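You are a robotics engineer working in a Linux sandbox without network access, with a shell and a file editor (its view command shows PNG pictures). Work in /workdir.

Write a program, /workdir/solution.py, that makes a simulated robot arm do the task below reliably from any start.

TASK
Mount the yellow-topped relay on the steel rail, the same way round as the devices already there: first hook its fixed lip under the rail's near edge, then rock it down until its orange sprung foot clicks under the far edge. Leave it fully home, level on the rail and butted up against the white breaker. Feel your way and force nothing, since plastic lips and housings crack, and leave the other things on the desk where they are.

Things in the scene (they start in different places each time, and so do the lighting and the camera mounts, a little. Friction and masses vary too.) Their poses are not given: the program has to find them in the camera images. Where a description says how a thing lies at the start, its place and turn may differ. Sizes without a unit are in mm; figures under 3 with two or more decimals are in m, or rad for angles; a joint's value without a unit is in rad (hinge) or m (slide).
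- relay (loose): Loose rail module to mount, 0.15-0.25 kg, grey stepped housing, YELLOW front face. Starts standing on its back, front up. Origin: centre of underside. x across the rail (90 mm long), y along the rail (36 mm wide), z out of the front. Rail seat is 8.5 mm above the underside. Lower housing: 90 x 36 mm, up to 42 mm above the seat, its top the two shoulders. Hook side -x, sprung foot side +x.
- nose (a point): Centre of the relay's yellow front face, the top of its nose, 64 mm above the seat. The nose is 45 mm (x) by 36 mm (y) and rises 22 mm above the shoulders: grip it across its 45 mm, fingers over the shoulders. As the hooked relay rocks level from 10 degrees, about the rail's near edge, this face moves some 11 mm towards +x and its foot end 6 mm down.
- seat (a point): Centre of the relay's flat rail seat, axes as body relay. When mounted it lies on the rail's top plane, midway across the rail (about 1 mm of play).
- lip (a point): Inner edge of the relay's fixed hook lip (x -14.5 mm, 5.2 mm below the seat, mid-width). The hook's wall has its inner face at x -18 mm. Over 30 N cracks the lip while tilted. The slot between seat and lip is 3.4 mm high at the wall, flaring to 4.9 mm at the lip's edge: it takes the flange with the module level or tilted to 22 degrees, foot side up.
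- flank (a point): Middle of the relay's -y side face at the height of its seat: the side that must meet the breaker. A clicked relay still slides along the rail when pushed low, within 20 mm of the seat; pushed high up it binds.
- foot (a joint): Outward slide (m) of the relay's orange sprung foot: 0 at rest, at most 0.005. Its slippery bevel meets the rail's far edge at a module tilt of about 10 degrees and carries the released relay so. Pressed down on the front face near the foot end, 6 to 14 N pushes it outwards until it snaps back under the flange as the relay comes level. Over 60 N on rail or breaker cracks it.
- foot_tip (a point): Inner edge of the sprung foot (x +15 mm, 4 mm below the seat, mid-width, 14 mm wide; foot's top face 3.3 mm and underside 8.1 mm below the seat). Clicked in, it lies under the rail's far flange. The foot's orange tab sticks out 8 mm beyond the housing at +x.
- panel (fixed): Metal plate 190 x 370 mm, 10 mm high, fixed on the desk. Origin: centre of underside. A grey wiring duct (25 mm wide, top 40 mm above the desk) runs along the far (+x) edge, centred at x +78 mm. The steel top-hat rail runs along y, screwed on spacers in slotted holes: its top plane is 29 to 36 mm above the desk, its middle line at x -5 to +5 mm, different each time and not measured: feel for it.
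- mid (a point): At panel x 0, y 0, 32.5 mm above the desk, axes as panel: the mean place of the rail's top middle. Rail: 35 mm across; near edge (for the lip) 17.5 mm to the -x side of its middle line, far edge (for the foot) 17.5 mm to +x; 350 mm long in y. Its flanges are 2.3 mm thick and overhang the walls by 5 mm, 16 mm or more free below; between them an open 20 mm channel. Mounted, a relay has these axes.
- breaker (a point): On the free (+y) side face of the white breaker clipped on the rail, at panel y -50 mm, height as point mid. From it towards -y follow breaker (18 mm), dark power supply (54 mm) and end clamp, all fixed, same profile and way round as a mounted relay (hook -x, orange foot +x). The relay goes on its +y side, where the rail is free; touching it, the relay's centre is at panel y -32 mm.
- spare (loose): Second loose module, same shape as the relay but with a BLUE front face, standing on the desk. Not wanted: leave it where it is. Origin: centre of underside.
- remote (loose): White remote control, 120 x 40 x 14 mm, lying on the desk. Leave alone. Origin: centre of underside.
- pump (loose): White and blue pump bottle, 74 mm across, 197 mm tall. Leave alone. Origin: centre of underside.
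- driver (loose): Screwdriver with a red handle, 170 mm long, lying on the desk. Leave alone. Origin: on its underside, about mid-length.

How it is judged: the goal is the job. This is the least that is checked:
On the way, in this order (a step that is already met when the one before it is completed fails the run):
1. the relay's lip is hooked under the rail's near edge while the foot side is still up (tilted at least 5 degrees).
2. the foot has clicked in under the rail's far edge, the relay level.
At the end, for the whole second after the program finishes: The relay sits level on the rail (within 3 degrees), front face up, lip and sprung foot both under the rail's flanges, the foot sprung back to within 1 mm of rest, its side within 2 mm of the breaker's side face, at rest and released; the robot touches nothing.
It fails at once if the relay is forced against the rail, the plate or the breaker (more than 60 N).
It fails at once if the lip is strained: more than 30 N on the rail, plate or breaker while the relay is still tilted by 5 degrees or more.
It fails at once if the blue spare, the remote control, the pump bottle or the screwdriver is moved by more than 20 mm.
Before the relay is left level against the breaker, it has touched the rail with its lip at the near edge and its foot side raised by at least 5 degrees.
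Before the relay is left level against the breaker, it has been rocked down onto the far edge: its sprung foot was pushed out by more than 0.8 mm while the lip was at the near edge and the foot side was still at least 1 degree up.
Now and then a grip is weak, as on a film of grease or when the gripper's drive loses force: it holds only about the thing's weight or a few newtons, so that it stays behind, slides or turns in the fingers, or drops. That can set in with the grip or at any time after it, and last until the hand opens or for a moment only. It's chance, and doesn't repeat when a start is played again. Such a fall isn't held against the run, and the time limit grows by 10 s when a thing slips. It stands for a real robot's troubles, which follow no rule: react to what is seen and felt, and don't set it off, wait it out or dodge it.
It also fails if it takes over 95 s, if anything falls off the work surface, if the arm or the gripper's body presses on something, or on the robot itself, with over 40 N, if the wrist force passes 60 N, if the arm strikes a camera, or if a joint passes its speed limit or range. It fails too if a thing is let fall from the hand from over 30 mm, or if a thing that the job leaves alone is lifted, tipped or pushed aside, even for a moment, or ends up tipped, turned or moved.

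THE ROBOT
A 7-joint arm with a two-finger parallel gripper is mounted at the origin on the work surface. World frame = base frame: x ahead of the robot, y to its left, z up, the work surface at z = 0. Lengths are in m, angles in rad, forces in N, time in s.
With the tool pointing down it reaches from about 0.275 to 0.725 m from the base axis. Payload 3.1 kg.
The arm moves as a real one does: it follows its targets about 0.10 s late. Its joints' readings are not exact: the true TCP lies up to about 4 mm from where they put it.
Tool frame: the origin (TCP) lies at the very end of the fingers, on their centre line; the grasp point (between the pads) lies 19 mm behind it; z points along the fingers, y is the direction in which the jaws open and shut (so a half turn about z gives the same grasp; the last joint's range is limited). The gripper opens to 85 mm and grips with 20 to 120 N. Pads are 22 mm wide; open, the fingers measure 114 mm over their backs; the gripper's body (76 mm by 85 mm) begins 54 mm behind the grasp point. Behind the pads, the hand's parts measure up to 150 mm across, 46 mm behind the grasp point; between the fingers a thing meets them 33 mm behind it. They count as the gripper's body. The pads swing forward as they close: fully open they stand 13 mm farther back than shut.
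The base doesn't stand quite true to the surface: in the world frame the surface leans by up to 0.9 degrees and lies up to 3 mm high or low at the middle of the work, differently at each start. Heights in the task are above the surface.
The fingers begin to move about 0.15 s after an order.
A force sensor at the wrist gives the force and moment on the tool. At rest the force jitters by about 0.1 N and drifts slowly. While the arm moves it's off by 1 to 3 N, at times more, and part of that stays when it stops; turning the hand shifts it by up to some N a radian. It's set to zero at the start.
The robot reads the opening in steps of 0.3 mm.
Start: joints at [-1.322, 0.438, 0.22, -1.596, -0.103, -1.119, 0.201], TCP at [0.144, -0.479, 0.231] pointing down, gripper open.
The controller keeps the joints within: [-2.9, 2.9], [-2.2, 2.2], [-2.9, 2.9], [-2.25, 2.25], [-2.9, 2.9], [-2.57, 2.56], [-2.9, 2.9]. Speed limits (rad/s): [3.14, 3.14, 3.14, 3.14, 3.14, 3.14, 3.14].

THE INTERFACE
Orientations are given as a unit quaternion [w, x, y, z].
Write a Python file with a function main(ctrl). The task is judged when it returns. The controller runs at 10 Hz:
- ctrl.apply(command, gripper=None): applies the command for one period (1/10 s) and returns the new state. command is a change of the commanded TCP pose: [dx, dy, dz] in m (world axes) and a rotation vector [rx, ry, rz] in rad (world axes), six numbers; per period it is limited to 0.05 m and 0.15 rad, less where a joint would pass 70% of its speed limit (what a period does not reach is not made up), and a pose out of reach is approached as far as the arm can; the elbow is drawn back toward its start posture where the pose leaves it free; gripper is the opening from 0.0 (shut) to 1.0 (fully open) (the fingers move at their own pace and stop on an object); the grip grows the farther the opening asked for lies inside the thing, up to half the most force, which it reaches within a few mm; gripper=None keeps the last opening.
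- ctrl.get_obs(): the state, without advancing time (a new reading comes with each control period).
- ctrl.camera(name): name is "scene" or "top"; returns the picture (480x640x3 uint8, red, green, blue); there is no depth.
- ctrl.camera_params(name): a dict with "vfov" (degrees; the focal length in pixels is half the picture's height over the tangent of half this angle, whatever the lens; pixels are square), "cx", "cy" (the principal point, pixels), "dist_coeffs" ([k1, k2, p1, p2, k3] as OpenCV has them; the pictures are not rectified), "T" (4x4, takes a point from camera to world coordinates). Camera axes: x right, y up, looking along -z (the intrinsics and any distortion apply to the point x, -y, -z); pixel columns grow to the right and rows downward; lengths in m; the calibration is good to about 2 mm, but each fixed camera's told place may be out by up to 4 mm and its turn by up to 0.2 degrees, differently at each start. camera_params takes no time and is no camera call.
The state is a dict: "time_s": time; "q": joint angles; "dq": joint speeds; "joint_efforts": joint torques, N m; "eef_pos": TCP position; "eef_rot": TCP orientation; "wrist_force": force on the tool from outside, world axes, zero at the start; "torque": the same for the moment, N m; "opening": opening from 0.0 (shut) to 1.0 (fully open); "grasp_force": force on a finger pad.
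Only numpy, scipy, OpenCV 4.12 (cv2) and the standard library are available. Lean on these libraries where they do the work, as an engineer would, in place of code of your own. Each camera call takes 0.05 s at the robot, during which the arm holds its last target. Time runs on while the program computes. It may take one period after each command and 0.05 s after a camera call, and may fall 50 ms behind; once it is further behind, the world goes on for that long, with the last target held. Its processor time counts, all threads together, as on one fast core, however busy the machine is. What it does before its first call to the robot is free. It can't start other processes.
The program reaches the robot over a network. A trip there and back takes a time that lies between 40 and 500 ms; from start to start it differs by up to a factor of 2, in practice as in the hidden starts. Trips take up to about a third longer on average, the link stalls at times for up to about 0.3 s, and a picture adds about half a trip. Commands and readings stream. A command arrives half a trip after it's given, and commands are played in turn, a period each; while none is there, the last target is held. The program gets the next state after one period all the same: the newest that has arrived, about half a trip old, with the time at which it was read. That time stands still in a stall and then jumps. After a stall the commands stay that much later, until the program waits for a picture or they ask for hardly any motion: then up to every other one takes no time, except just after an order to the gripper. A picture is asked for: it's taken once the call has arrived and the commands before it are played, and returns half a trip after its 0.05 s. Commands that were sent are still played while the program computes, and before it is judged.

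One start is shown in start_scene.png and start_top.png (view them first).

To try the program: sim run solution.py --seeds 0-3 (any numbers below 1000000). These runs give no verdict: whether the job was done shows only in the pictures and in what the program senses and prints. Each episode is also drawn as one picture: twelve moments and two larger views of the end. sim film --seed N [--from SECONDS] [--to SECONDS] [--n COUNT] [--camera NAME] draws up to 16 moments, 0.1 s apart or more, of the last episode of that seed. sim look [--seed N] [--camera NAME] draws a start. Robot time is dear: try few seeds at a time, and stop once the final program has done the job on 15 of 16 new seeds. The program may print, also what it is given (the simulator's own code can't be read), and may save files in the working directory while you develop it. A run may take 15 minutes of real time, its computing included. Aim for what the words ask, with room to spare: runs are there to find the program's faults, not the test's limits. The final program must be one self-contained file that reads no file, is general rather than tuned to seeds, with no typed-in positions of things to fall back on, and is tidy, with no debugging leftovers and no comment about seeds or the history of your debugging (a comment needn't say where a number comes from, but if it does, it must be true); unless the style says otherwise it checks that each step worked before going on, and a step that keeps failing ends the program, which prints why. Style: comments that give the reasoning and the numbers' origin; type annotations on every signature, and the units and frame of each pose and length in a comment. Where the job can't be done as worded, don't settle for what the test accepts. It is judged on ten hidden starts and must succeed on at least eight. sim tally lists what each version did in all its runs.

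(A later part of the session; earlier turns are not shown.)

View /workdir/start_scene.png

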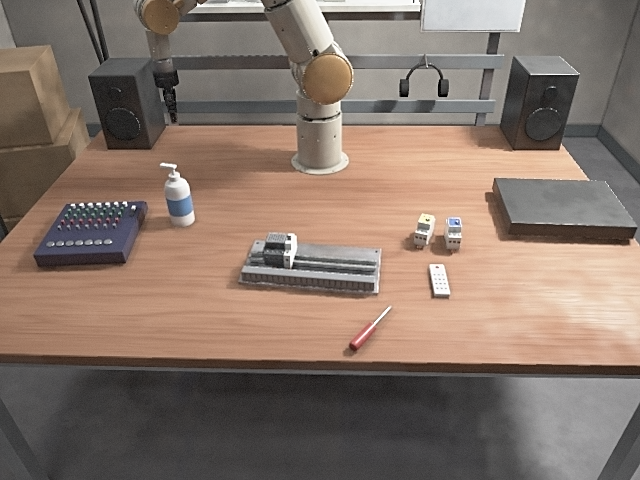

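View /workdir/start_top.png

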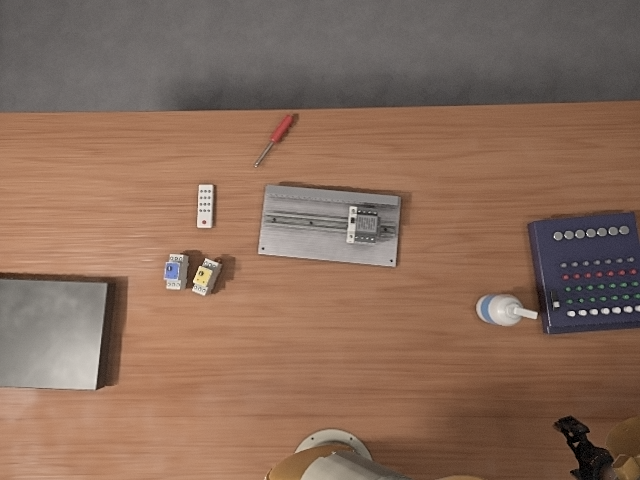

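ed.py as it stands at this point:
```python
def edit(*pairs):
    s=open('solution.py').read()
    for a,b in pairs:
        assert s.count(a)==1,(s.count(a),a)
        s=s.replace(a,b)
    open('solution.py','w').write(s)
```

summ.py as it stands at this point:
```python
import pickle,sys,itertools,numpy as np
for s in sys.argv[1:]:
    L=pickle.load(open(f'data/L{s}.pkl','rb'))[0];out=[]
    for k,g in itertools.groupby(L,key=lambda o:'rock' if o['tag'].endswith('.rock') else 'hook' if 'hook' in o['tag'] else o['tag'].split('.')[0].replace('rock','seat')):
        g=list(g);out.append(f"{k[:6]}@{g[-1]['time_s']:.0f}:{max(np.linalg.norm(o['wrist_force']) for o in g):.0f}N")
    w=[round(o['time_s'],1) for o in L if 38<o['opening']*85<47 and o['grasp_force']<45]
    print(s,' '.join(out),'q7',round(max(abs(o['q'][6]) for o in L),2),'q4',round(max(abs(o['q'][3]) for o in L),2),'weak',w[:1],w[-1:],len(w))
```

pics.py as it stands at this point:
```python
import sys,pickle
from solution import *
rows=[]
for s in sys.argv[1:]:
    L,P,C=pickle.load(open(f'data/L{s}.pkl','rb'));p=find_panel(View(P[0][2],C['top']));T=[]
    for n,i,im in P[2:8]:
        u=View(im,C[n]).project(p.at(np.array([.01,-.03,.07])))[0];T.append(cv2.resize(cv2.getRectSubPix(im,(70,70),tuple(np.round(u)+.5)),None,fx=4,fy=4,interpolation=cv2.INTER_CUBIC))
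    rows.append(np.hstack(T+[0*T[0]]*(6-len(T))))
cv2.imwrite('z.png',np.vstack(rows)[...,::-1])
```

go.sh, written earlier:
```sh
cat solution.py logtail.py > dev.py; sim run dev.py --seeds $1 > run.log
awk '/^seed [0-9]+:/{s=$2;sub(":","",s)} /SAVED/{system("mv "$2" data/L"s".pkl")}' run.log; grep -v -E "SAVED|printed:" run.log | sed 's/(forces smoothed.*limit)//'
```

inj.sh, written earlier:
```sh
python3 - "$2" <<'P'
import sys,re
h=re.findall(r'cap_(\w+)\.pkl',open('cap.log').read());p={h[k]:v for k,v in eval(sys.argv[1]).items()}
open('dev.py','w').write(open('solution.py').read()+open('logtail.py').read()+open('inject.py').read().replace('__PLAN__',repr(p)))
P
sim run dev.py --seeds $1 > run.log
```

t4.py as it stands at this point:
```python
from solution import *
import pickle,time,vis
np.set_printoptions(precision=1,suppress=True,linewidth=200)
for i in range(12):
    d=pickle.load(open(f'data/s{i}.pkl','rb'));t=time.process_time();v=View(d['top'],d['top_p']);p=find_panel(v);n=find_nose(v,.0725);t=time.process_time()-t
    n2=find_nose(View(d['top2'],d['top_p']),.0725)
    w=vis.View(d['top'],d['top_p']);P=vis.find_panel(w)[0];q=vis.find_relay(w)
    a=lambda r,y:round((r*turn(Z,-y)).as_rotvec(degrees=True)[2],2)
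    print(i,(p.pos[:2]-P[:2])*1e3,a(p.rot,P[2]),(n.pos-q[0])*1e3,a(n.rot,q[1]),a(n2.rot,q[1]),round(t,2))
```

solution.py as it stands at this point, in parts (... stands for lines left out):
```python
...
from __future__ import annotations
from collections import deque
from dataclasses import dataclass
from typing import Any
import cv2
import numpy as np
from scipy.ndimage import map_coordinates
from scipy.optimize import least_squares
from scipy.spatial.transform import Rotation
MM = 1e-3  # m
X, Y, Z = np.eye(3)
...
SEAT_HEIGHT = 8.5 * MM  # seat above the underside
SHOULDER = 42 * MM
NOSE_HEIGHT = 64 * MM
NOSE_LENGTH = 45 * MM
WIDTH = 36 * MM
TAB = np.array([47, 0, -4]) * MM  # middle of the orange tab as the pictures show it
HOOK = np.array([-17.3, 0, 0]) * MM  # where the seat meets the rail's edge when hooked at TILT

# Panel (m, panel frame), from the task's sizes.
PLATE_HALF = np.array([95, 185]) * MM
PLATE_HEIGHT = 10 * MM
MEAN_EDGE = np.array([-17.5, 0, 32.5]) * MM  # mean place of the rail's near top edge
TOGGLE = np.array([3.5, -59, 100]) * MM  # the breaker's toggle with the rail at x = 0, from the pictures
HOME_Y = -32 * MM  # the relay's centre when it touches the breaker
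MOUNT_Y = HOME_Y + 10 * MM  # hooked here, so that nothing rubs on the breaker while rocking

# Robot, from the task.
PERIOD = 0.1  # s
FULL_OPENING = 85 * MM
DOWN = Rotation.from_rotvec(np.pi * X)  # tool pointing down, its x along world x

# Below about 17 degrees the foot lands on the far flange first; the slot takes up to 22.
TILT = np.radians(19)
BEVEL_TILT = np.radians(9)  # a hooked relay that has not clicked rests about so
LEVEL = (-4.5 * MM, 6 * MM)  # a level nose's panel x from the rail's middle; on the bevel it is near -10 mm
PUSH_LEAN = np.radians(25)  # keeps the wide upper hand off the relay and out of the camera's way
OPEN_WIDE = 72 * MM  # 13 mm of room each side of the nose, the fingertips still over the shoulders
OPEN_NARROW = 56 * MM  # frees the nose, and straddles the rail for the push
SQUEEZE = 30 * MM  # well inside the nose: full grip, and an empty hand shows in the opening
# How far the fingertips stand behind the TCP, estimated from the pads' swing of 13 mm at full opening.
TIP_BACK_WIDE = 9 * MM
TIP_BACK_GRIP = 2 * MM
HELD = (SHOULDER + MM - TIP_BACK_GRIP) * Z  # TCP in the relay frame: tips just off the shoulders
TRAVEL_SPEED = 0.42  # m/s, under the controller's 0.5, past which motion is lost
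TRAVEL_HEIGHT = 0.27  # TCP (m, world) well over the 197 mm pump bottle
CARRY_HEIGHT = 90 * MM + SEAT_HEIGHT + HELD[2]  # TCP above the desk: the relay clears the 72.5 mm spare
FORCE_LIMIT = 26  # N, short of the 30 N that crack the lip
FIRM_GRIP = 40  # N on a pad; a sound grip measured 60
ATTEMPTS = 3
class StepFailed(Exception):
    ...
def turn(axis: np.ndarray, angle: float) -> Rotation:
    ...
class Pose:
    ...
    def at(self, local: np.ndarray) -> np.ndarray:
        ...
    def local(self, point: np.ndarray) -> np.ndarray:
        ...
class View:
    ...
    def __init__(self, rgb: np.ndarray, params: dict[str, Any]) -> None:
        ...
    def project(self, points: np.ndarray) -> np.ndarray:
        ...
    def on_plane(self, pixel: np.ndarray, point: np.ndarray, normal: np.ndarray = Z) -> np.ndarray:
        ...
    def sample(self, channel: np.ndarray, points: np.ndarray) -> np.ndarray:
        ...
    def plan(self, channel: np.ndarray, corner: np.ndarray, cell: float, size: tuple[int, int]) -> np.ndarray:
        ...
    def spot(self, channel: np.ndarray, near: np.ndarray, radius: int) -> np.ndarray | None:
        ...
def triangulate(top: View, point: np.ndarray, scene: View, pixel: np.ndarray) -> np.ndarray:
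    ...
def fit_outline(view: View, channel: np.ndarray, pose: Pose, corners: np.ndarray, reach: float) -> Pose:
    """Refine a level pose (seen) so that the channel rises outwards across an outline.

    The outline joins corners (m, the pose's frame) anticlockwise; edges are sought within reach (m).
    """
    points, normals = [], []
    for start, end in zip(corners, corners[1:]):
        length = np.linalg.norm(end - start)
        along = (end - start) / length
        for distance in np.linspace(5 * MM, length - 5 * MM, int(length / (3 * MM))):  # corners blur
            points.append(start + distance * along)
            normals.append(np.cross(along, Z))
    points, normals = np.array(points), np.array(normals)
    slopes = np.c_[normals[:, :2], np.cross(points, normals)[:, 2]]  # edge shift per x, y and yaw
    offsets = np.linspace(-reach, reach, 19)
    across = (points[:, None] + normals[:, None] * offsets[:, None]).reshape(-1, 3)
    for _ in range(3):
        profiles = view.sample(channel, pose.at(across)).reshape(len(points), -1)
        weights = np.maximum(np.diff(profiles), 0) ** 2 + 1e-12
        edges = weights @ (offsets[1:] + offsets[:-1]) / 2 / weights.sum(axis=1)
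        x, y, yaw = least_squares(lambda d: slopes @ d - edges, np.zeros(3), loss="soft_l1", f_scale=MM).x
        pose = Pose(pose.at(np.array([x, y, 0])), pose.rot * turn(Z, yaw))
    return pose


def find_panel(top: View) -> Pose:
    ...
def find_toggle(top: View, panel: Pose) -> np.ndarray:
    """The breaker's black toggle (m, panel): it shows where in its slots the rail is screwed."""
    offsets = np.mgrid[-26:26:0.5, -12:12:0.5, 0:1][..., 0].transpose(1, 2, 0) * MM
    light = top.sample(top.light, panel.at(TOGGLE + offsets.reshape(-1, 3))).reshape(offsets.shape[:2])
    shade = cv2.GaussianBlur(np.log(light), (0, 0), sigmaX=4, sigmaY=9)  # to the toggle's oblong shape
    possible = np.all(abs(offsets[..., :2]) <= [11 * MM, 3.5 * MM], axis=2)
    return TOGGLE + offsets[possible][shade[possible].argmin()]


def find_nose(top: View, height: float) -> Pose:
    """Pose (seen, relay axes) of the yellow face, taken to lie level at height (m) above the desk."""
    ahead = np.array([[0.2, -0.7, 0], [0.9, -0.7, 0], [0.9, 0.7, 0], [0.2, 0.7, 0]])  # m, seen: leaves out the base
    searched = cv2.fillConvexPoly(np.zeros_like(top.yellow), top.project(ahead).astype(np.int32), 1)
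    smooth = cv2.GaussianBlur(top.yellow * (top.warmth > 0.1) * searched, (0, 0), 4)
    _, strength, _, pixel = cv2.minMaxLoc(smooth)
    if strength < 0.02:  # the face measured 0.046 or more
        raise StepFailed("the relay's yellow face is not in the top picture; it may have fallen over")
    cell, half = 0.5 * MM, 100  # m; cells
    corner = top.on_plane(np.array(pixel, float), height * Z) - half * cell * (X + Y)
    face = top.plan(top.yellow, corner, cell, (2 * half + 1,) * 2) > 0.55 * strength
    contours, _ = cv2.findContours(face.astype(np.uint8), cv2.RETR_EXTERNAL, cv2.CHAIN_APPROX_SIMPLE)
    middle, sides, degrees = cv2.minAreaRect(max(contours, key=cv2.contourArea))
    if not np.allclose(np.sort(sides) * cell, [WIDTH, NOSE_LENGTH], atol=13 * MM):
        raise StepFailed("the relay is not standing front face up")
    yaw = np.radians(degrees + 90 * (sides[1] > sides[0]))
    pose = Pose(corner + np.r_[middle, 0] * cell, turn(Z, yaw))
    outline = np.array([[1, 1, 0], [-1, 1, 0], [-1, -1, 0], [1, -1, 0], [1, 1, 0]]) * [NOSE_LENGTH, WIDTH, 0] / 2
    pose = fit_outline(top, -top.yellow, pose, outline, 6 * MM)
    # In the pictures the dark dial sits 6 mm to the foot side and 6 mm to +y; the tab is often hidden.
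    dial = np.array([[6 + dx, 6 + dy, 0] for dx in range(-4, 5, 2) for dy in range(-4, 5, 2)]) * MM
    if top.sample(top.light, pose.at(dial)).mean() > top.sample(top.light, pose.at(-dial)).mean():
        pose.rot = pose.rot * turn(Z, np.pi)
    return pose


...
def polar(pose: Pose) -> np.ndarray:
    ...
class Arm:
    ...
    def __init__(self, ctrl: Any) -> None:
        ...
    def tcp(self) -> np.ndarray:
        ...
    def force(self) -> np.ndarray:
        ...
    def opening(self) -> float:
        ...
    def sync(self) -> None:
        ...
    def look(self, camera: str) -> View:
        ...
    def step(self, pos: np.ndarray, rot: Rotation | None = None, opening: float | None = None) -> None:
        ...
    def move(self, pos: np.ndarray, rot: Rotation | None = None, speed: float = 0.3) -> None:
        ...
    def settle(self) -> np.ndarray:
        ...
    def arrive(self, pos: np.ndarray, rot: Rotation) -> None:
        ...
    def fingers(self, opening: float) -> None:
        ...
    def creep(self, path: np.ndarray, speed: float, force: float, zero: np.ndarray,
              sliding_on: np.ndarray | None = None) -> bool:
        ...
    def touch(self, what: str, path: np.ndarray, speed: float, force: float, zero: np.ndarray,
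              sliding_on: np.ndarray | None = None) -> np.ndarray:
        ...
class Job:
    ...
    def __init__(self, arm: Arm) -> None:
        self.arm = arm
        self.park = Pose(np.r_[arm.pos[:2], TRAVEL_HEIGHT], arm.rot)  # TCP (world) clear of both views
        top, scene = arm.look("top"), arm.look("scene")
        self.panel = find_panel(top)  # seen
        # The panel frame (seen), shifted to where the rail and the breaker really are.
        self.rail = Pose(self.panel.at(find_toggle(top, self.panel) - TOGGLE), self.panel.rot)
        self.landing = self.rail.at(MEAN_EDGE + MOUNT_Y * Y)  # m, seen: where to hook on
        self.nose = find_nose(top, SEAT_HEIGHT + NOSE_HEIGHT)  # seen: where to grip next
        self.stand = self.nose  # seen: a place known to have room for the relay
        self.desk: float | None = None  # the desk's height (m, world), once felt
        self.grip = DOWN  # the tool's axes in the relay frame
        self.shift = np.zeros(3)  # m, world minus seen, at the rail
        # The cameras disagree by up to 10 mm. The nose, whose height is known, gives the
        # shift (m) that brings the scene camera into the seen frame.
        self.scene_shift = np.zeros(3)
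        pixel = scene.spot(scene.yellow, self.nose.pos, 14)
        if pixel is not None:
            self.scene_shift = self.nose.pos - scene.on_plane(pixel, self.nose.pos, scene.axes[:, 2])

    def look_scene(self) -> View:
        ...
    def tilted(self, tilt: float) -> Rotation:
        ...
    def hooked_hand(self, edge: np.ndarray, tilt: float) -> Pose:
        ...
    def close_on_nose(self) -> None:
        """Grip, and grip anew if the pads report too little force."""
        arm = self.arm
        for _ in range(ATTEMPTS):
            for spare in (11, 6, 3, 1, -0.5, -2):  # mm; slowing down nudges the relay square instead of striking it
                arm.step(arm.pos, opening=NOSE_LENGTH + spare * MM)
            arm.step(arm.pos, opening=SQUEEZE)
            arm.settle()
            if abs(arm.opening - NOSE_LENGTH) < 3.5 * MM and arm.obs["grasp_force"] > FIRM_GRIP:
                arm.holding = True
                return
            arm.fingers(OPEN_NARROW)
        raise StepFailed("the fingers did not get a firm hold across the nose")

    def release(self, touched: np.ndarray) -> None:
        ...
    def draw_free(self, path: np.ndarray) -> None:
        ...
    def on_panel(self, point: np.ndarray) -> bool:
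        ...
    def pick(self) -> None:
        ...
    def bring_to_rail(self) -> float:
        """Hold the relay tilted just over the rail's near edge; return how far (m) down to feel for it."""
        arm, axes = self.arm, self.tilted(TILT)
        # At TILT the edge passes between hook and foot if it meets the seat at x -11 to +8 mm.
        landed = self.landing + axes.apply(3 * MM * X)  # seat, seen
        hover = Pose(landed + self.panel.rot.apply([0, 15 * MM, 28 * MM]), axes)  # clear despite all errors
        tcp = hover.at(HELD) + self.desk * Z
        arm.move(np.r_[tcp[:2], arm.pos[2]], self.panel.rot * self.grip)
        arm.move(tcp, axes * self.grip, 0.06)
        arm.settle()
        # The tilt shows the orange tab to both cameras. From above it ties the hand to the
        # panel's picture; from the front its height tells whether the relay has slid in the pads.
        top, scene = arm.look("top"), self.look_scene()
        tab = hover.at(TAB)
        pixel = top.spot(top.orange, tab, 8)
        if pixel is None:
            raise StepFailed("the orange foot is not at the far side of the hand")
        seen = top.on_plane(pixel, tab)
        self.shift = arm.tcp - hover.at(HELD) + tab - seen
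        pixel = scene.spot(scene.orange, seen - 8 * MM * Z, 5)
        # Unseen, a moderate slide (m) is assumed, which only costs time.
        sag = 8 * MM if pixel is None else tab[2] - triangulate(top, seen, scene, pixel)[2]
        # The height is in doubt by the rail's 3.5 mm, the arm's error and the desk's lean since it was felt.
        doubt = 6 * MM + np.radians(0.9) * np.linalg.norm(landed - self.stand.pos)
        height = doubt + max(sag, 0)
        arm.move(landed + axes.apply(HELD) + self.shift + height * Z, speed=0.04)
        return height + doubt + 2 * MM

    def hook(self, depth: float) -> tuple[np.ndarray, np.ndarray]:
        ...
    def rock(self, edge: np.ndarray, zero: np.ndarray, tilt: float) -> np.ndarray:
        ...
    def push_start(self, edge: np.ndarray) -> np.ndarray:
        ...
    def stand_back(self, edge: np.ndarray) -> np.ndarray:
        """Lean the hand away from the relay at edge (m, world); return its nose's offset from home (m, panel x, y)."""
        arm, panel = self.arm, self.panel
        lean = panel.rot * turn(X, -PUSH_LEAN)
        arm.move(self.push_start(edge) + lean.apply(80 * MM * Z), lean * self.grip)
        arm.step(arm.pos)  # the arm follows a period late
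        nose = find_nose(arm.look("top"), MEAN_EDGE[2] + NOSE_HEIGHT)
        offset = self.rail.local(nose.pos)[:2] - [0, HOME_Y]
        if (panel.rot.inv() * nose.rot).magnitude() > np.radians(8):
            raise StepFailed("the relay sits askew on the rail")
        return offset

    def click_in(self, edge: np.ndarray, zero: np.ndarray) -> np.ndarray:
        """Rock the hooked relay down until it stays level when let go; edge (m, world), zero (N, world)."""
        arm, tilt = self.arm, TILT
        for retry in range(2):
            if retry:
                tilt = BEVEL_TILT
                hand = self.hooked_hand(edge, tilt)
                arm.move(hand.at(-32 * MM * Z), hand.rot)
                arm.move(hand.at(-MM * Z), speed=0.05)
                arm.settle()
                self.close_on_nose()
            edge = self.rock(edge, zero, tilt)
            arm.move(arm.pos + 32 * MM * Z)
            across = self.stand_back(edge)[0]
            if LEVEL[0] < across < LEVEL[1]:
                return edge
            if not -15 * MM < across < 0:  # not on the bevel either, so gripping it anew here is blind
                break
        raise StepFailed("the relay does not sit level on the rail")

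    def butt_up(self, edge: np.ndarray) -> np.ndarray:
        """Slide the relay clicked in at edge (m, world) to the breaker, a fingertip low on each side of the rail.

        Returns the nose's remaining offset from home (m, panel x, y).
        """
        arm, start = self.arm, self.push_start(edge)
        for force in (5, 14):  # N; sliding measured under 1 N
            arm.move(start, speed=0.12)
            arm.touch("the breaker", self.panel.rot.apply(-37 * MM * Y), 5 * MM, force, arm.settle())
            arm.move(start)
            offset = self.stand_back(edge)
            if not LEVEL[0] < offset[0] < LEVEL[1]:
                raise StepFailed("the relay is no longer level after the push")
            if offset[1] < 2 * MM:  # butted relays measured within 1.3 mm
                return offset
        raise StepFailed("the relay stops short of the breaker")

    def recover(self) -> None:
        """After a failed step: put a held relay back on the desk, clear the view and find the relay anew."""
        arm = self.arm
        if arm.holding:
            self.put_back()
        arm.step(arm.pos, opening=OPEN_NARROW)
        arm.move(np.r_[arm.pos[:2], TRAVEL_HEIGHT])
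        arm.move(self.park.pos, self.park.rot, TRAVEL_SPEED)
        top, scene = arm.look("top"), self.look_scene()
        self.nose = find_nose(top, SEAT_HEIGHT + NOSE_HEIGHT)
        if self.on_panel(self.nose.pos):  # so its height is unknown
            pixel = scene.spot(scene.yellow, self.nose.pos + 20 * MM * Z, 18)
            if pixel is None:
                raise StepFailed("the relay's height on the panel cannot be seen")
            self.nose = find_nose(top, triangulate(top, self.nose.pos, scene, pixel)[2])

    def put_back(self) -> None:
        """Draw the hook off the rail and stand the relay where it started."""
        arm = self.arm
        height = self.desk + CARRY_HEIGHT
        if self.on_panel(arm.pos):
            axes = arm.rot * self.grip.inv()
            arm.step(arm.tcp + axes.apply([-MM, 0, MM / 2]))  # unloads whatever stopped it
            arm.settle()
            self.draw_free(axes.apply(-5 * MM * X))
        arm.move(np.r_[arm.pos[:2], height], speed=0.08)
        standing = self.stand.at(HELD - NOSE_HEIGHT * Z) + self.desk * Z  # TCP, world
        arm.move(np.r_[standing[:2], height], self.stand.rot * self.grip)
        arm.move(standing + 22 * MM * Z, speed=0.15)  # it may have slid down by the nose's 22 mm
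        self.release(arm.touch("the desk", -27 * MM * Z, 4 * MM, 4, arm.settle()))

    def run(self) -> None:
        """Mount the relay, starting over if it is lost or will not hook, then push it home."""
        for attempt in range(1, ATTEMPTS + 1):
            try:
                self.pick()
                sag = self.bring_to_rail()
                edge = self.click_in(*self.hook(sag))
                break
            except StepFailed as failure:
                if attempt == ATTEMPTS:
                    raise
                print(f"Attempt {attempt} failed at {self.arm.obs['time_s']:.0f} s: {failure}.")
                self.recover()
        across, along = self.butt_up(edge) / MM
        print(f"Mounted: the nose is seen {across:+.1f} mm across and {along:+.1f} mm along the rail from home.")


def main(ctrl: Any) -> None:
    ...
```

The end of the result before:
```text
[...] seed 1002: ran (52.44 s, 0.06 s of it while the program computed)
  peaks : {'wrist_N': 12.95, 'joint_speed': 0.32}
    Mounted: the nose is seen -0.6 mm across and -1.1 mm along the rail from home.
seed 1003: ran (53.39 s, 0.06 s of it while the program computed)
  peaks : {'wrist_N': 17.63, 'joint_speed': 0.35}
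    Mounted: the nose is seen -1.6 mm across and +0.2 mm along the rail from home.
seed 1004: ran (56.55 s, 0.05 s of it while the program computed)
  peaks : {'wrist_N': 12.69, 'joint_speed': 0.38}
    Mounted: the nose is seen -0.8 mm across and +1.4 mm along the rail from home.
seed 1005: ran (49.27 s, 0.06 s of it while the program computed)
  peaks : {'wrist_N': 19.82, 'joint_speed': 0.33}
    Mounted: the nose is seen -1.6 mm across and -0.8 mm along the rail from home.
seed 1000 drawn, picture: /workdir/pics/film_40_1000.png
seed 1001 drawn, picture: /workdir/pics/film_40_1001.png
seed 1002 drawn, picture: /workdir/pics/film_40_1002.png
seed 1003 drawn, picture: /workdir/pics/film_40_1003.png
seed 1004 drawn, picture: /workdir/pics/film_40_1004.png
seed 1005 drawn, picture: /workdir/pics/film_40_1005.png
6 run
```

```bash
cd /workdir; python3 - <<'E'
from ed import edit
edit(("""                sag = self.bring_to_rail()
                edge = self.click_in(*self.hook(sag))""","""                depth = self.bring_to_rail()
                edge = self.click_in(*self.hook(depth))"""),
("butted relays measured within 1.3 mm","the task's limit; the picture is good to about 1.5 mm"),
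("for spare in (11, 6, 3, 1, -0.5, -2):","for play in (11, 6, 3, 1, -0.5, -2):"),("NOSE_LENGTH + spare * MM","NOSE_LENGTH + play * MM"),
("""        pixel = scene.spot(scene.orange, seen - 8 * MM * Z, 5)
        # Unseen, a moderate slide (m) is assumed, which only costs time.
""","""        pixel = scene.spot(scene.orange, seen - 8 * MM * Z, 5)  # it can only have slid downwards
        # If the tab is hidden, a moderate slide (m) is assumed, which only costs time.
"""),
("""        \"\"\"Rock the hooked relay down until it stays level when let go; edge (m, world), zero (N, world).\"\"\"""",
"""        \"\"\"Rock the relay hooked on edge (m, world) down until it stays level when let go; return the edge.

        zero (N, world) is the force of the freely held relay. One left on its bevel is gripped anew.
        \"\"\""""),
)
E
sim film --seed 1001 --from 14.5 --to 17 --n 6
cp inject.py inject0.py; cat >> inject.py <<'E'
# seed with plan 'none': let go at 9 degrees on the first rock
_rock=Job.rock;_hh=Job.hooked_hand
class _Stop(Exception): pass
def _rk(s,edge,zero,tilt):
    key="%08x"%(int(abs(np.array(s.arm.ctrl.camera_params("top")["T"])).sum()*1e8)&0xffffffff)
    if _PLAN[key][0]!='none' or tilt<TILT: return _rock(s,edge,zero,tilt)
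    def hh(s,e,t):
        if t<np.radians(10): raise _Stop(e)
        return _hh(s,e,t)
    Job.hooked_hand=hh
    try: _rock(s,edge,zero,tilt)
    except _Stop as e:
        Job.hooked_hand=_hh;s.arm.settle();s.release(s.arm.tcp);print('INJECT early release');return e.args[0]
Job.rock=_rk
_sb=Job.stand_back
def _s(s,e):
    o=_sb(s,e);print('offset',o,s.arm.obs['time_s']);return o
Job.stand_back=_s
E
bash inj.sh 6,7 "{6:('none',1,1,1),7:('pick',9999,1,1)}" >/dev/null 2>&1 & sleep 0; wait; cat run.log | grep -v printed
```

View /workdir/pics/part_3_1001.png

```text
picture: /workdir/pics/part_3_1001.png
seed 6: ran (64.08 s, 0.06 s of it while the program computed)
  peaks (forces smoothed over 0.04 s; joint_speed as a share of its limit): {'wrist_N': 21.67, 'joint_speed': 0.31}
    INJECT early release
    offset [-0.0133  0.0104] 39.2333
    offset [-0.      0.0096] 53.8333
    offset [0.0002 0.0003] 62.3833
    Mounted: the nose is seen +0.2 mm across and +0.3 mm along the rail from home.
    SAVED data/log_238f79ba.pkl
seed 7: ran (54.11 s, 0.05 s of it while the program computed)
  peaks (forces smoothed over 0.04 s; joint_speed as a share of its limit): {'wrist_N': 13.23, 'joint_speed': 0.38}
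    offset [-0.0004  0.0076] 44.7333
    offset [-0.0008 -0.    ] 52.35
    Mounted: the nose is seen -0.8 mm across and -0.0 mm along the rail from home.
    SAVED data/log_24159f04.pkl
seed 6 drawn, picture: /workdir/pics/film_42_6.png
seed 7 drawn, picture: /workdir/pics/film_42_7.png
2 run
```

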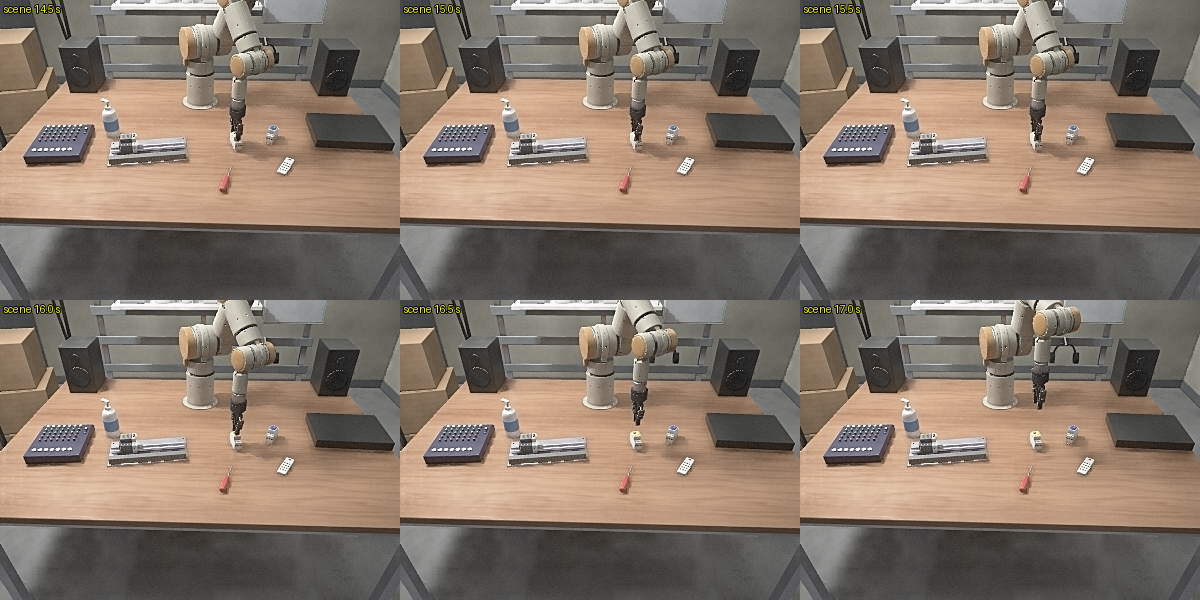

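```bash
cd /workdir; python3 - <<'E'
from ed import edit
edit(("""        if arm.holding:
            self.put_back()
""","""        try:
            if arm.holding:
                self.put_back()
        except StepFailed as failure:
            if arm.holding:  # opening the hand now might drop it
                raise
            print(f"While putting it back, {failure}.")
"""),
("on the bevel it is near -10 mm","on the bevel it measured -13 mm"),
("-15 * MM < across","-18 * MM < across"),
("standing + 22 * MM * Z, speed=0.15)  # it may have slid down by the nose's 22 mm","standing + 30 * MM * Z, speed=0.15)  # safe even if the 22 mm nose slides right out"),
("-27 * MM * Z, 4 * MM, 4,","-35 * MM * Z, 5 * MM, 4,"))
E
cat > inject.py <<'E'

_PLAN=__PLAN__
_S={'t':None}
def _apply(s,cmd,g=None):
    key="%08x"%(int(abs(np.array(s.c.camera_params("top")["T"])).sum()*1e8)&0xffffffff)
    if _S['t'] is None and s.c.get_obs()['grasp_force']>50 and cmd[2]>.005: _S['t']=0
    if _S['t'] is not None:
        if _S['t'] in _PLAN[key]: g=_PLAN[key][_S['t']]/85;print('INJECT',g*85,s.c.get_obs()['time_s'])
        _S['t']+=1
    return s.c.apply(cmd,g)
_C.apply=_apply
E
bash inj.sh 7,9 "{7:{0:44.7},9:{0:44.7,11:46,15:30}}"; python3 summ.py 7 9
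```

```text
seed 7: ran (81.63 s, 0.06 s of it while the program computed)
  peaks : {'wrist_N': 24.91, 'joint_speed': 0.38}
    INJECT 44.7 13.5583
    Attempt 1 failed at 14 s: the grip went weak on lifting.
    DBG refound [-0.1585  0.3975  0.0725] [ -0.      -0.     -89.3713]
    Mounted: the nose is seen -1.1 mm across and -0.1 mm along the rail from home.
seed 9: ran (25.48 s, 0.05 s of it while the program computed)
  peaks : {'wrist_N': 11.75, 'joint_speed': 0.21}
    INJECT 44.7 15.875
    Attempt 1 failed at 17 s: the grip went weak on lifting.
    INJECT 46.0 16.975
    INJECT 30.000000000000004 17.375
    While putting it back, the relay slipped out of the fingers.
    Stopped: the relay's yellow face is not in the top picture; it may have fallen over.
seed 7 drawn, picture: /workdir/pics/film_44_7.png
seed 9 drawn, picture: /workdir/pics/film_44_9.png
2 run
7 run@1:0N pick@5:2N arrive@7:2N pick@8:1N touch@11:6N run@11:9N pick@13:13N close_@13:9N pick@14:12N put_ba@16:3N touch@22:7N put_ba@22:12N releas@23:25N _r@23:1N recove@28:3N run@28:0N pick@32:2N arrive@34:2N pick@36:1N touch@39:6N run@39:8N pick@40:13N close_@41:5N pick@42:3N bring_@49:5N hook@50:2N touch@58:3N hook@58:6N touch@64:7N hook@64:6N rock@70:7N touch@71:7N seat@71:8N releas@71:9N click_@71:1N stand_@72:3N click_@73:1N butt_u@75:1N touch@79:6N butt_u@79:11N stand_@80:2N butt_u@80:0N q7 1.66 q4 2.03 weak [13.1] [40.5] 91
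9 run@1:0N pick@6:2N arrive@8:2N pick@9:1N touch@13:5N run@13:9N pick@15:12N close_@16:9N pick@17:4N put_ba@18:3N _r@18:1N recove@23:3N q7 1.14 q4 1.6 weak [15.3] [17.8] 18
```

```bash
cd /workdir; md5sum solution.py; grep -n -i -E "DBG|seed|pickle|open\(" solution.py; awk 'length>120{print FNR}' solution.py; sim run solution.py --seeds 2000-2007 | tee v1.log | sed 's/(forces smoothed.*limit)//' | grep -v printed:
```

```text
2dc767a2913d2890d494d6b3b1b27072  solution.py
seed 2000: ran (54.36 s, 0.06 s of it while the program computed)
  peaks : {'wrist_N': 18.33, 'joint_speed': 0.39}
    Mounted: the nose is seen -0.5 mm across and -0.2 mm along the rail from home.
seed 2001: ran (55.58 s, 0.06 s of it while the program computed)
  peaks : {'wrist_N': 20.06, 'joint_speed': 0.39}
    Mounted: the nose is seen +0.3 mm across and -0.4 mm along the rail from home.
seed 2002: ran (54.59 s, 0.06 s of it while the program computed)
  peaks : {'wrist_N': 21.22, 'joint_speed': 0.32}
    Mounted: the nose is seen +0.2 mm across and -0.2 mm along the rail from home.
seed 2003: ran (55.18 s, 0.07 s of it while the program computed)
  peaks : {'wrist_N': 21.62, 'joint_speed': 0.38}
    Mounted: the nose is seen +0.1 mm across and -0.5 mm along the rail from home.
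seed 2004: ran (57.1 s, 0.05 s of it while the program computed)
  peaks : {'wrist_N': 14.19, 'joint_speed': 0.38}
    Mounted: the nose is seen -0.4 mm across and +0.5 mm along the rail from home.
seed 2005: ran (81.32 s, 0.07 s of it while the program computed)
  peaks : {'wrist_N': 32.5, 'joint_speed': 0.34}
    Attempt 1 failed at 40 s: the relay sits askew on the rail.
    Attempt 2 failed at 60 s: the relay is caught on the rail.
    Stopped: the relay is caught on the rail.
seed 2006: ran (52.36 s, 0.07 s of it while the program computed)
  peaks : {'wrist_N': 17.57, 'joint_speed': 0.32}
    Mounted: the nose is seen -0.9 mm across and +0.3 mm along the rail from home.
seed 2007: ran (54.01 s, 0.06 s of it while the program computed)
  peaks : {'wrist_N': 13.78, 'joint_speed': 0.38}
    Mounted: the nose is seen -0.0 mm across and +0.0 mm along the rail from home.
seed 2000 drawn, picture: /workdir/pics/film_52_2000.png
seed 2001 drawn, picture: /workdir/pics/film_52_2001.png
seed 2002 drawn, picture: /workdir/pics/film_52_2002.png
seed 2003 drawn, picture: /workdir/pics/film_52_2003.png
seed 2004 drawn, picture: /workdir/pics/film_52_2004.png
seed 2005 drawn, picture: /workdir/pics/film_52_2005.png
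seed 2006 drawn, picture: /workdir/pics/film_52_2006.png
seed 2007 drawn, picture: /workdir/pics/film_52_2007.png
8 run
```

```bash
cd /workdir; bash go.sh 2005; python3 pics.py 2005; cat > t8.py <<'E'
import pickle,glob
from solution import *
np.set_printoptions(precision=1,suppress=True,linewidth=170)
for f in sorted(glob.glob('data/L*.pkl')):
    L,P,C=pickle.load(open(f,'rb'));v=View(P[0][2],C['top']);p=find_panel(v);r=Pose(p.at(find_toggle(v,p)-TOGGLE),p.rot);out=[]
    for n,i,im in P:
        if i and 'stand_back' in L[i-1]['tag']:
            q=find_nose(View(im,C['top']),.0965);out.append(np.r_[(r.local(q.pos)[:2]-[0,HOME_Y])*1e3,(p.rot.inv()*q.rot).as_rotvec(degrees=True)[2]])
    print(f,*out)
E
python3 t8.py
```

View /workdir/z.png

```text
seed 2005: ran (50.14 s, 0.05 s of it while the program computed)
  peaks : {'wrist_N': 14.0, 'joint_speed': 0.34}
    Stopped: the relay sits askew on the rail.
seed 2005 drawn, picture: /workdir/pics/film_53_2005.png
1 run
data/L0.pkl
data/L1.pkl
data/L10.pkl [-1.1  9.1 -1.6] [-0.3 -0.3 -0.3]
data/L11.pkl [ 1.4  8.  -3.3] [1.2 0.3 2.6]
data/L2.pkl [0.2 8.3 2.8] [-0.3 -1.3 -0.4]
data/L2005.pkl [-1.6  5.5  6.7] [ -2.2  -1.2 -10.7]
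data/L3.pkl [-0.7  7.8 -3.1] [-0.7  0.7 -2.1]
data/L4.pkl [ 0.6  8.5 -3.7] [ 0.6 -0.   1.8]
data/L5.pkl [ 0.7  9.5 -1.8] [ 1.3 -0.5  2.6]
data/L6.pkl [-13.3  10.4  -6.8] [-0.   9.6  2.4] [ 0.2  0.3 -3.4]
data/L7.pkl [-1.   9.1 -2.3] [-1.1 -0.1  1.5]
data/L8.pkl [ 3.2  5.4 -3.5] [ 2.7 -0.7 -0.1]
data/L9.pkl
```

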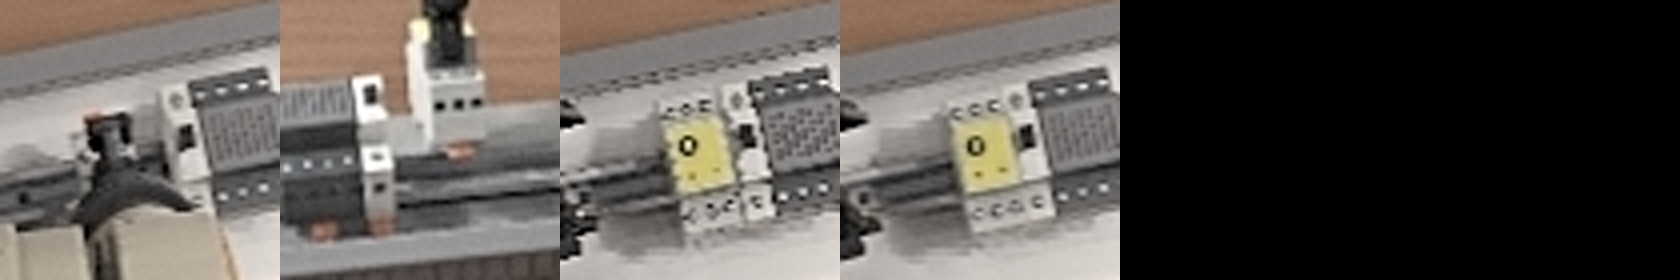

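```bash
cd /workdir; python3 - <<'E'
from ed import edit
edit(("""> np.radians(8):
            raise StepFailed("the relay sits askew on the rail")""","""> np.radians(25):  # so small a face gives its turn to 10
            raise StepFailed("the relay is not the right way round on the rail")"""),
("""        hover = Pose(landed + self.panel.rot.apply([0, 15 * MM, 28 * MM]), axes)  # clear despite all errors
""","""        # Hover clear despite all errors, tilted 12 degrees past the camera's ray so that no finger hides the tab.
        ray = self.panel.rot.inv().apply(landed - self.top_camera)
        shown = self.tilted(max(TILT, np.arctan2(ray[0], -ray[2]) + np.radians(12)))
        hover = Pose(landed + self.panel.rot.apply([0, 15 * MM, 28 * MM]), shown)
"""),
("arm.move(tcp, axes * self.grip, 0.06)","arm.move(tcp, shown * self.grip, 0.06)"),
("+ height * Z, speed=0.04)","+ height * Z, axes * self.grip, 0.04)"),
("        self.panel = find_panel(top)  # seen\n","        self.top_camera = top.centre  # m, seen\n        self.panel = find_panel(top)  # seen\n"),
("    for _ in range(3):\n        profiles","    for _ in range(6):\n        profiles"),
)
E
python3 t8.py; python3 t4.py; python3 - <<'E'
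import pickle,glob
from solution import *
L,P,C=pickle.load(open('data/L2005.pkl','rb'));print(find_panel(View(P[0][2],C['top'])).pos)
C=pickle.load(open('data/s1.pkl','rb'))['top_p']
print(sorted((round(find_panel(View(cv2.imread(f'pics/look_{i}.png')[...,::-1].copy(),C)).pos[0],3).item(),i+97) for i in range(3,63)))
E
```

```text
data/L0.pkl
data/L1.pkl
data/L10.pkl [-1.1  9.3 -1. ] [-0.2 -0.2  0.4]
data/L11.pkl [ 1.5  8.8 -2.6] [1.2 0.4 3.1]
data/L2.pkl [0.2 8.3 2.7] [-0.3 -1.1  0.5]
data/L2005.pkl [-1.5  6.3  8.7] [ -2.2  -0.8 -12.4]
data/L3.pkl [-0.7  7.9 -2.3] [-0.8  0.8 -2.4]
data/L4.pkl [ 0.8  8.5 -2.6] [0.8 0.  1.9]
data/L5.pkl [ 0.7  9.5 -2.3] [ 1.3 -0.3  3.3]
data/L6.pkl [-13.2  10.6  -7.6] [0.2 9.7 2.5] [ 0.3  0.4 -3. ]
data/L7.pkl [-1.1  9.1 -1.5] [-1.1 -0.   2.2]
data/L8.pkl [ 3.8  5.2 -3.7] [2.7 0.4 1. ]
data/L9.pkl
0 [-0.  0.] -0.0 [ 0.5 -0.3  0. ] -1.37 -0.26 0.06
1 [-0. -0.] -0.0 [ 0.2 -0.7  0. ] 1.05 1.28 0.06
2 [0. 0.] 0.01 [0.7 4.3 0. ] -2.04 0.43 0.06
3 [ 0. -0.] 0.0 [-0.2  0.3  0. ] -1.85 -0.18 0.06
4 [0. 0.] 0.01 [ 0.2 -1.   0. ] 0.96 0.16 0.06
5 [-0.  0.] -0.0 [-0.7 -0.4  0. ] 0.15 0.09 0.06
6 [-0. -0.] -0.01 [-0.2  0.2  0. ] 2.71 2.3 0.05
7 [0. 0.] 0.01 [ 0.  -0.8  0. ] -1.36 0.05 0.06
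8 [-0.  0.] 0.0 [ 0.8 -0.   0. ] -1.93 -2.22 0.06
9 [ 0.  -0.1] 0.01 [ 0.8 -0.5  0. ] -0.04 0.09 0.06
10 [-0. -0.] 0.01 [ 0.5 -1.   0. ] 0.14 -1.13 0.06
11 [ 0. -0.] -0.0 [-0.4  0.3  0. ] 0.13 0.32 0.06
[ 0.68024387 -0.00902399  0.        ]
[ WARN:0@0.260] global loadsave.cpp:275 findDecoder imread_('pics/look_3.png'): can't open/read file: check file path/integrity
Traceback (most recent call last):
  File "<stdin>", line 5, in <module>
  File "<stdin>", line 5, in <genexpr>
TypeError: 'NoneType' object is not subscriptable
```

```bash
cd /workdir; sed -i 's/    for _ in range(6):/    for _ in range(3):/' solution.py; cat > t9.py <<'E'
import pickle,glob,time
from solution import *
np.set_printoptions(precision=1,suppress=True,linewidth=170)
def fit_face(top,pose,ch):
    grid=np.mgrid[-30:30.1:1.5,-25.5:25.6:1.5,0:1].reshape(3,-1).T*MM
    val=top.sample(ch,pose.at(grid));half=np.array([NOSE_LENGTH,WIDTH])/2
    ins=np.all(abs(grid[:,:2])<half-3*MM,axis=1)
    val=np.clip(val/np.median(val[ins]),0,1)
    def miss(d):
        l=turn(Z,-d[2]).apply(grid-[d[0]*MM,d[1]*MM,0])[:,:2]
        return np.prod(.5+.5*np.tanh((half-abs(l))/(3*MM)),axis=1)-val
    d=least_squares(miss,np.zeros(3),x_scale=[1,1,.05],ftol=1e-4).x
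    return Pose(pose.at(np.r_[d[:2],0]*MM),pose.rot*turn(Z,d[2]))
R=[];T=[]
for f in sorted(glob.glob('data/L*.pkl')):
    L,P,C=pickle.load(open(f,'rb'));v=View(P[0][2],C['top']);p=find_panel(v);r=Pose(p.at(find_toggle(v,p)-TOGGLE),p.rot)
    for n,i,im in P:
        if i and 'stand_back' in L[i-1]['tag']:
            v=View(im,C['top']);q=find_nose(v,.0965);t=time.time();q2=fit_face(v,q,v.yellow);t=time.time()-t
            R.append(np.concatenate([np.r_[(r.local(q.pos)[:2]-[0,HOME_Y])*1e3,(p.rot.inv()*q.rot).as_rotvec(degrees=True)[2]] for q in(q,q2)]));print(f,R[-1],round(t,3))
print(np.std(R,0))
for i in range(12):
    d=pickle.load(open(f'data/s{i}.pkl','rb'));o=[]
    for k in('top','top2'):
        v=View(d[k],d['top_p']);q=find_nose(v,.0725);o+=[q,fit_face(v,q,v.yellow)]
    print(i,*[np.r_[o[1].local(q.pos)[:2]*1e3,(o[1].rot.inv()*q.rot).as_rotvec(degrees=True)[2]] for q in (o[0],o[2],o[3])])
E
python3 t9.py; grep -n "range(3)" solution.py
```

```text
data/L10.pkl [-1.1  9.1 -1.6 -1.2  9.5 -1. ] 0.003
data/L10.pkl [-0.3 -0.3 -0.3 -1.1 -0.7 -0.5] 0.003
data/L11.pkl [ 1.4  8.  -3.3  0.2  7.  -2.4] 0.003
data/L11.pkl [ 1.2  0.3  2.6 -0.1 -1.4  0.3] 0.003
data/L2.pkl [ 0.2  8.3  2.8 -0.6  9.   1.7] 0.003
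data/L2.pkl [-0.3 -1.3 -0.4 -1.2 -1.  -0.5] 0.003
data/L2005.pkl [-1.6  5.5  6.7 -1.3  3.7  4.7] 0.003
data/L2005.pkl [ -2.2  -1.2 -10.7  -1.7  -1.   -3. ] 0.004
data/L3.pkl [-0.7  7.8 -3.1 -0.3  8.2 -1.3] 0.003
data/L3.pkl [-0.7  0.7 -2.1 -0.1 -0.8 -1.7] 0.002
data/L4.pkl [ 0.6  8.5 -3.7 -1.1 10.  -3.8] 0.003
data/L4.pkl [ 0.6 -0.   1.8 -1.  -1.5 -0. ] 0.003
data/L5.pkl [ 0.7  9.5 -1.8  0.1  9.2 -1. ] 0.002
data/L5.pkl [ 1.3 -0.5  2.6  0.2 -0.9  2.3] 0.002
data/L6.pkl [-13.3  10.4  -6.8 -14.3  10.4  -5.3] 0.002
data/L6.pkl [-0.   9.6  2.4 -1.6 10.3  0.9] 0.003
data/L6.pkl [ 0.2  0.3 -3.4 -1.6 -0.6 -2.7] 0.003
data/L7.pkl [-1.   9.1 -2.3 -0.2  8.9 -0.6] 0.003
data/L7.pkl [-1.1 -0.1  1.5 -0.7 -0.2 -0.5] 0.002
data/L8.pkl [ 3.2  5.4 -3.5  1.4  6.7 -0.1] 0.003
data/L8.pkl [ 2.7 -0.7 -0.1  1.3 -1.2  0.2] 0.003
[3.1 4.4 3.7 3.1 4.9 2.1]
0 [ 1.1  0.4 -0.5] [1.  0.3 0.6] [ 0.  -0.   0.7]
1 [ 0.2 -0.8 -0.1] [ 0.2 -0.7  0.2] [0.  0.  0.2]
2 [1.8 0.7 0.7] [1.8 0.6 2. ] [ 0.1 -0.   0.5]
3 [-0.9  0.1 -1.1] [-0.8  0.1  0.5] [-0.2 -0.   0. ]
4 [-0.7  0.2  0. ] [-0.4  0.1 -0.5] [ 0.  -0.  -0.2]
5 [-0.3  1.2 -1. ] [-0.6  1.3  0.2] [-0.  -0.  -0.2]
6 [ 0.2 -0.6  0.9] [ 0.4 -0.8 -0.3] [ 0.  -0.  -0.3]
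7 [ 0.7 -0.3 -2.2] [ 0.4 -0.2 -1.2] [-0.  -0.   0.1]
8 [-0.   0.4  0.5] [ 0.   0.3 -0.1] [ 0.  -0.   0.3]
9 [0.5 0.6 0.1] [0.6 0.7 0.3] [0.3 0.1 0.6]
10 [ 1.   0.9 -0.4] [ 1.3  1.  -0.9] [-0.   0.   0.1]
11 [ 0.2  0.8 -0. ] [0.5 0.9 0.2] [-0. -0.  0.]
171:    for _ in range(3):
```

```bash
cd /workdir; python3 - <<'E'
from ed import edit
s=open('solution.py').read()
cut=lambda a,b:s[s.index(a):s.index(b)]
edit((cut("    pose = Pose(corner + np.r_[middle, 0]","    # In the pictures the dark dial"),"    pose = fit_face(top, Pose(corner + np.r_[middle, 0] * cell, turn(Z, yaw)))\n"),
("def find_nose(",'''def fit_face(top: View, pose: Pose) -> Pose:
    """Refine the yellow face's pose (seen) by its whole area: its edges are too few pixels long to fit."""
    grid = np.mgrid[-30:31:1.5, -25.5:26:1.5, 0:1].reshape(3, -1).T * MM  # about the face's centre
    half = np.array([NOSE_LENGTH, WIDTH]) / 2
    yellow = top.sample(top.yellow, pose.at(grid))
    full = np.median(yellow[np.all(abs(grid[:, :2]) < half - 3 * MM, axis=1)])
    cover = np.clip(yellow / max(full, 0.01), 0, 1)

    def misfit(change: np.ndarray) -> np.ndarray:
        """A rectangle blurred by about a pixel and moved by x, y (m) and yaw (rad), less the picture."""
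        local = turn(Z, -change[2]).apply(grid - np.r_[change[:2], 0])[:, :2]
        return np.prod(0.5 + 0.5 * np.tanh((half - abs(local)) / (3 * MM)), axis=1) - cover

    x, y, yaw = least_squares(misfit, np.zeros(3), x_scale=[MM, MM, 0.05], ftol=1e-4).x
    return Pose(pose.at(np.array([x, y, 0])), pose.rot * turn(Z, yaw))


def find_nose('''),
("np.array([3.5, -59, 100])","np.array([4, -58, 100])"),
("[11 * MM, 3.5 * MM]","[11 * MM, 4.5 * MM]"),
("HOME_Y + 10 * MM","HOME_Y + 11 * MM"),("-37 * MM * Y","-38 * MM * Y"),
("np.radians(25):  # so small a face gives its turn to 10","np.radians(20):  # the fit was up to 5 degrees out"),
)
E
awk 'length>120{print FNR}' solution.py; python3 t8.py; python3 - <<'E'
import pickle,glob
from solution import *
C=pickle.load(open('data/s1.pkl','rb'))['top_p'];T=[];R=[]
for f in sorted(glob.glob('pics/look_*.png'),key=lambda f:int(f[10:-4]))[2:]:
    im=cv2.imread(f)[...,::-1].copy();v=View(im,C);n=find_nose(v,.0725);p=find_panel(v);t=find_toggle(v,p);R.append(t)
    G=np.mgrid[.05:-.05:100j,.03:-.03:60j];Q=np.c_[G[0].ravel(),G[1].ravel(),0*G[0].ravel()]
    T.append(np.hstack([cv2.remap(im,v.project(x).reshape(100,60,2).astype(np.float32),None,cv2.INTER_CUBIC) for x in(n.at(Q),p.at(Q+t))]))
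print(np.min(R,0),np.max(R,0));cv2.imwrite('z.png',np.vstack([np.hstack(T[i*12:i*12+12]) for i in range(5)])[...,::-1])
E
md5sum solution.py; sim run solution.py --seeds 2005,3000-3007 | tee v2.log | sed 's/(forces smoothed.*limit)//' | grep -v printed:
```

View /workdir/z.png

```text
data/L0.pkl
data/L1.pkl
data/L10.pkl [-0.7 10.5 -1. ] [-0.6  0.3 -0.7]
data/L11.pkl [ 0.7  8.  -2.3] [ 0.4 -0.4  0. ]
data/L2.pkl [-0.1 10.   1.8] [-0.7  0.  -0.6]
data/L2005.pkl [-0.8  4.7  4. ] [-1.2 -0.  -3. ]
data/L3.pkl [ 0.2  9.3 -1.2] [ 0.4  0.2 -1.7]
data/L4.pkl [-0.6 10.9 -4.1] [-0.5 -0.6  0. ]
data/L5.pkl [ 0.6 10.2 -0.6] [0.7 0.1 2.2]
data/L6.pkl [-13.8  11.4  -5.2] [-1.1 11.3  1. ] [-1.1  0.4 -2.9]
data/L7.pkl [ 0.3  9.9 -0.6] [-0.1  0.8 -0.8]
data/L8.pkl [1.9 7.8 0. ] [ 1.8 -0.3  0.1]
data/L9.pkl
[-0.0035 -0.0625  0.1   ] [ 0.0145 -0.0555  0.1   ]
9610078719a9d370eb600d1a539f93ab  solution.py
seed 2005: ran (50.34 s, 0.06 s of it while the program computed)
  peaks : {'wrist_N': 10.77, 'joint_speed': 0.37}
    Mounted: the nose is seen -0.8 mm across and -0.0 mm along the rail from home.
seed 3000: ran (55.73 s, 0.06 s of it while the program computed)
  peaks : {'wrist_N': 20.49, 'joint_speed': 0.37}
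    Mounted: the nose is seen -1.3 mm across and +0.8 mm along the rail from home.
seed 3001: ran (52.23 s, 0.07 s of it while the program computed)
  peaks : {'wrist_N': 14.33, 'joint_speed': 0.39}
    Mounted: the nose is seen -0.5 mm across and -0.1 mm along the rail from home.
seed 3002: ran (51.47 s, 0.06 s of it while the program computed)
  peaks : {'wrist_N': 15.6, 'joint_speed': 0.38}
    Mounted: the nose is seen -0.0 mm across and +0.6 mm along the rail from home.
seed 3003: ran (48.9 s, 0.05 s of it while the program computed)
  peaks : {'wrist_N': 14.34, 'joint_speed': 0.39}
    Mounted: the nose is seen +0.2 mm across and +0.1 mm along the rail from home.
seed 3004: ran (52.73 s, 0.05 s of it while the program computed)
  peaks : {'wrist_N': 12.64, 'joint_speed': 0.41}
    Mounted: the nose is seen -0.9 mm across and +0.4 mm along the rail from home.
seed 3005: ran (55.41 s, 0.07 s of it while the program computed)
  peaks : {'wrist_N': 14.32, 'joint_speed': 0.3}
    Mounted: the nose is seen -0.1 mm across and +0.9 mm along the rail from home.
seed 3006: ran (53.5 s, 0.06 s of it while the program computed)
  peaks : {'wrist_N': 22.3, 'joint_speed': 0.38}
    Mounted: the nose is seen -0.2 mm across and +0.2 mm along the rail from home.
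seed 3007: ran (48.62 s, 0.06 s of it while the program computed)
  peaks : {'wrist_N': 14.79, 'joint_speed': 0.34}
    Stopped: the relay is not the right way round on the rail.
seed 2005 drawn, picture: /workdir/pics/film_62_2005.png
seed 3000 drawn, picture: /workdir/pics/film_62_3000.png
seed 3001 drawn, picture: /workdir/pics/film_62_3001.png
seed 3002 drawn, picture: /workdir/pics/film_62_3002.png
seed 3003 drawn, picture: /workdir/pics/film_62_3003.png
seed 3004 drawn, picture: /workdir/pics/film_62_3004.png
seed 3005 drawn, picture: /workdir/pics/film_62_3005.png
seed 3006 drawn, picture: /workdir/pics/film_62_3006.png
seed 3007 drawn, picture: /workdir/pics/film_62_3007.png
9 run
```

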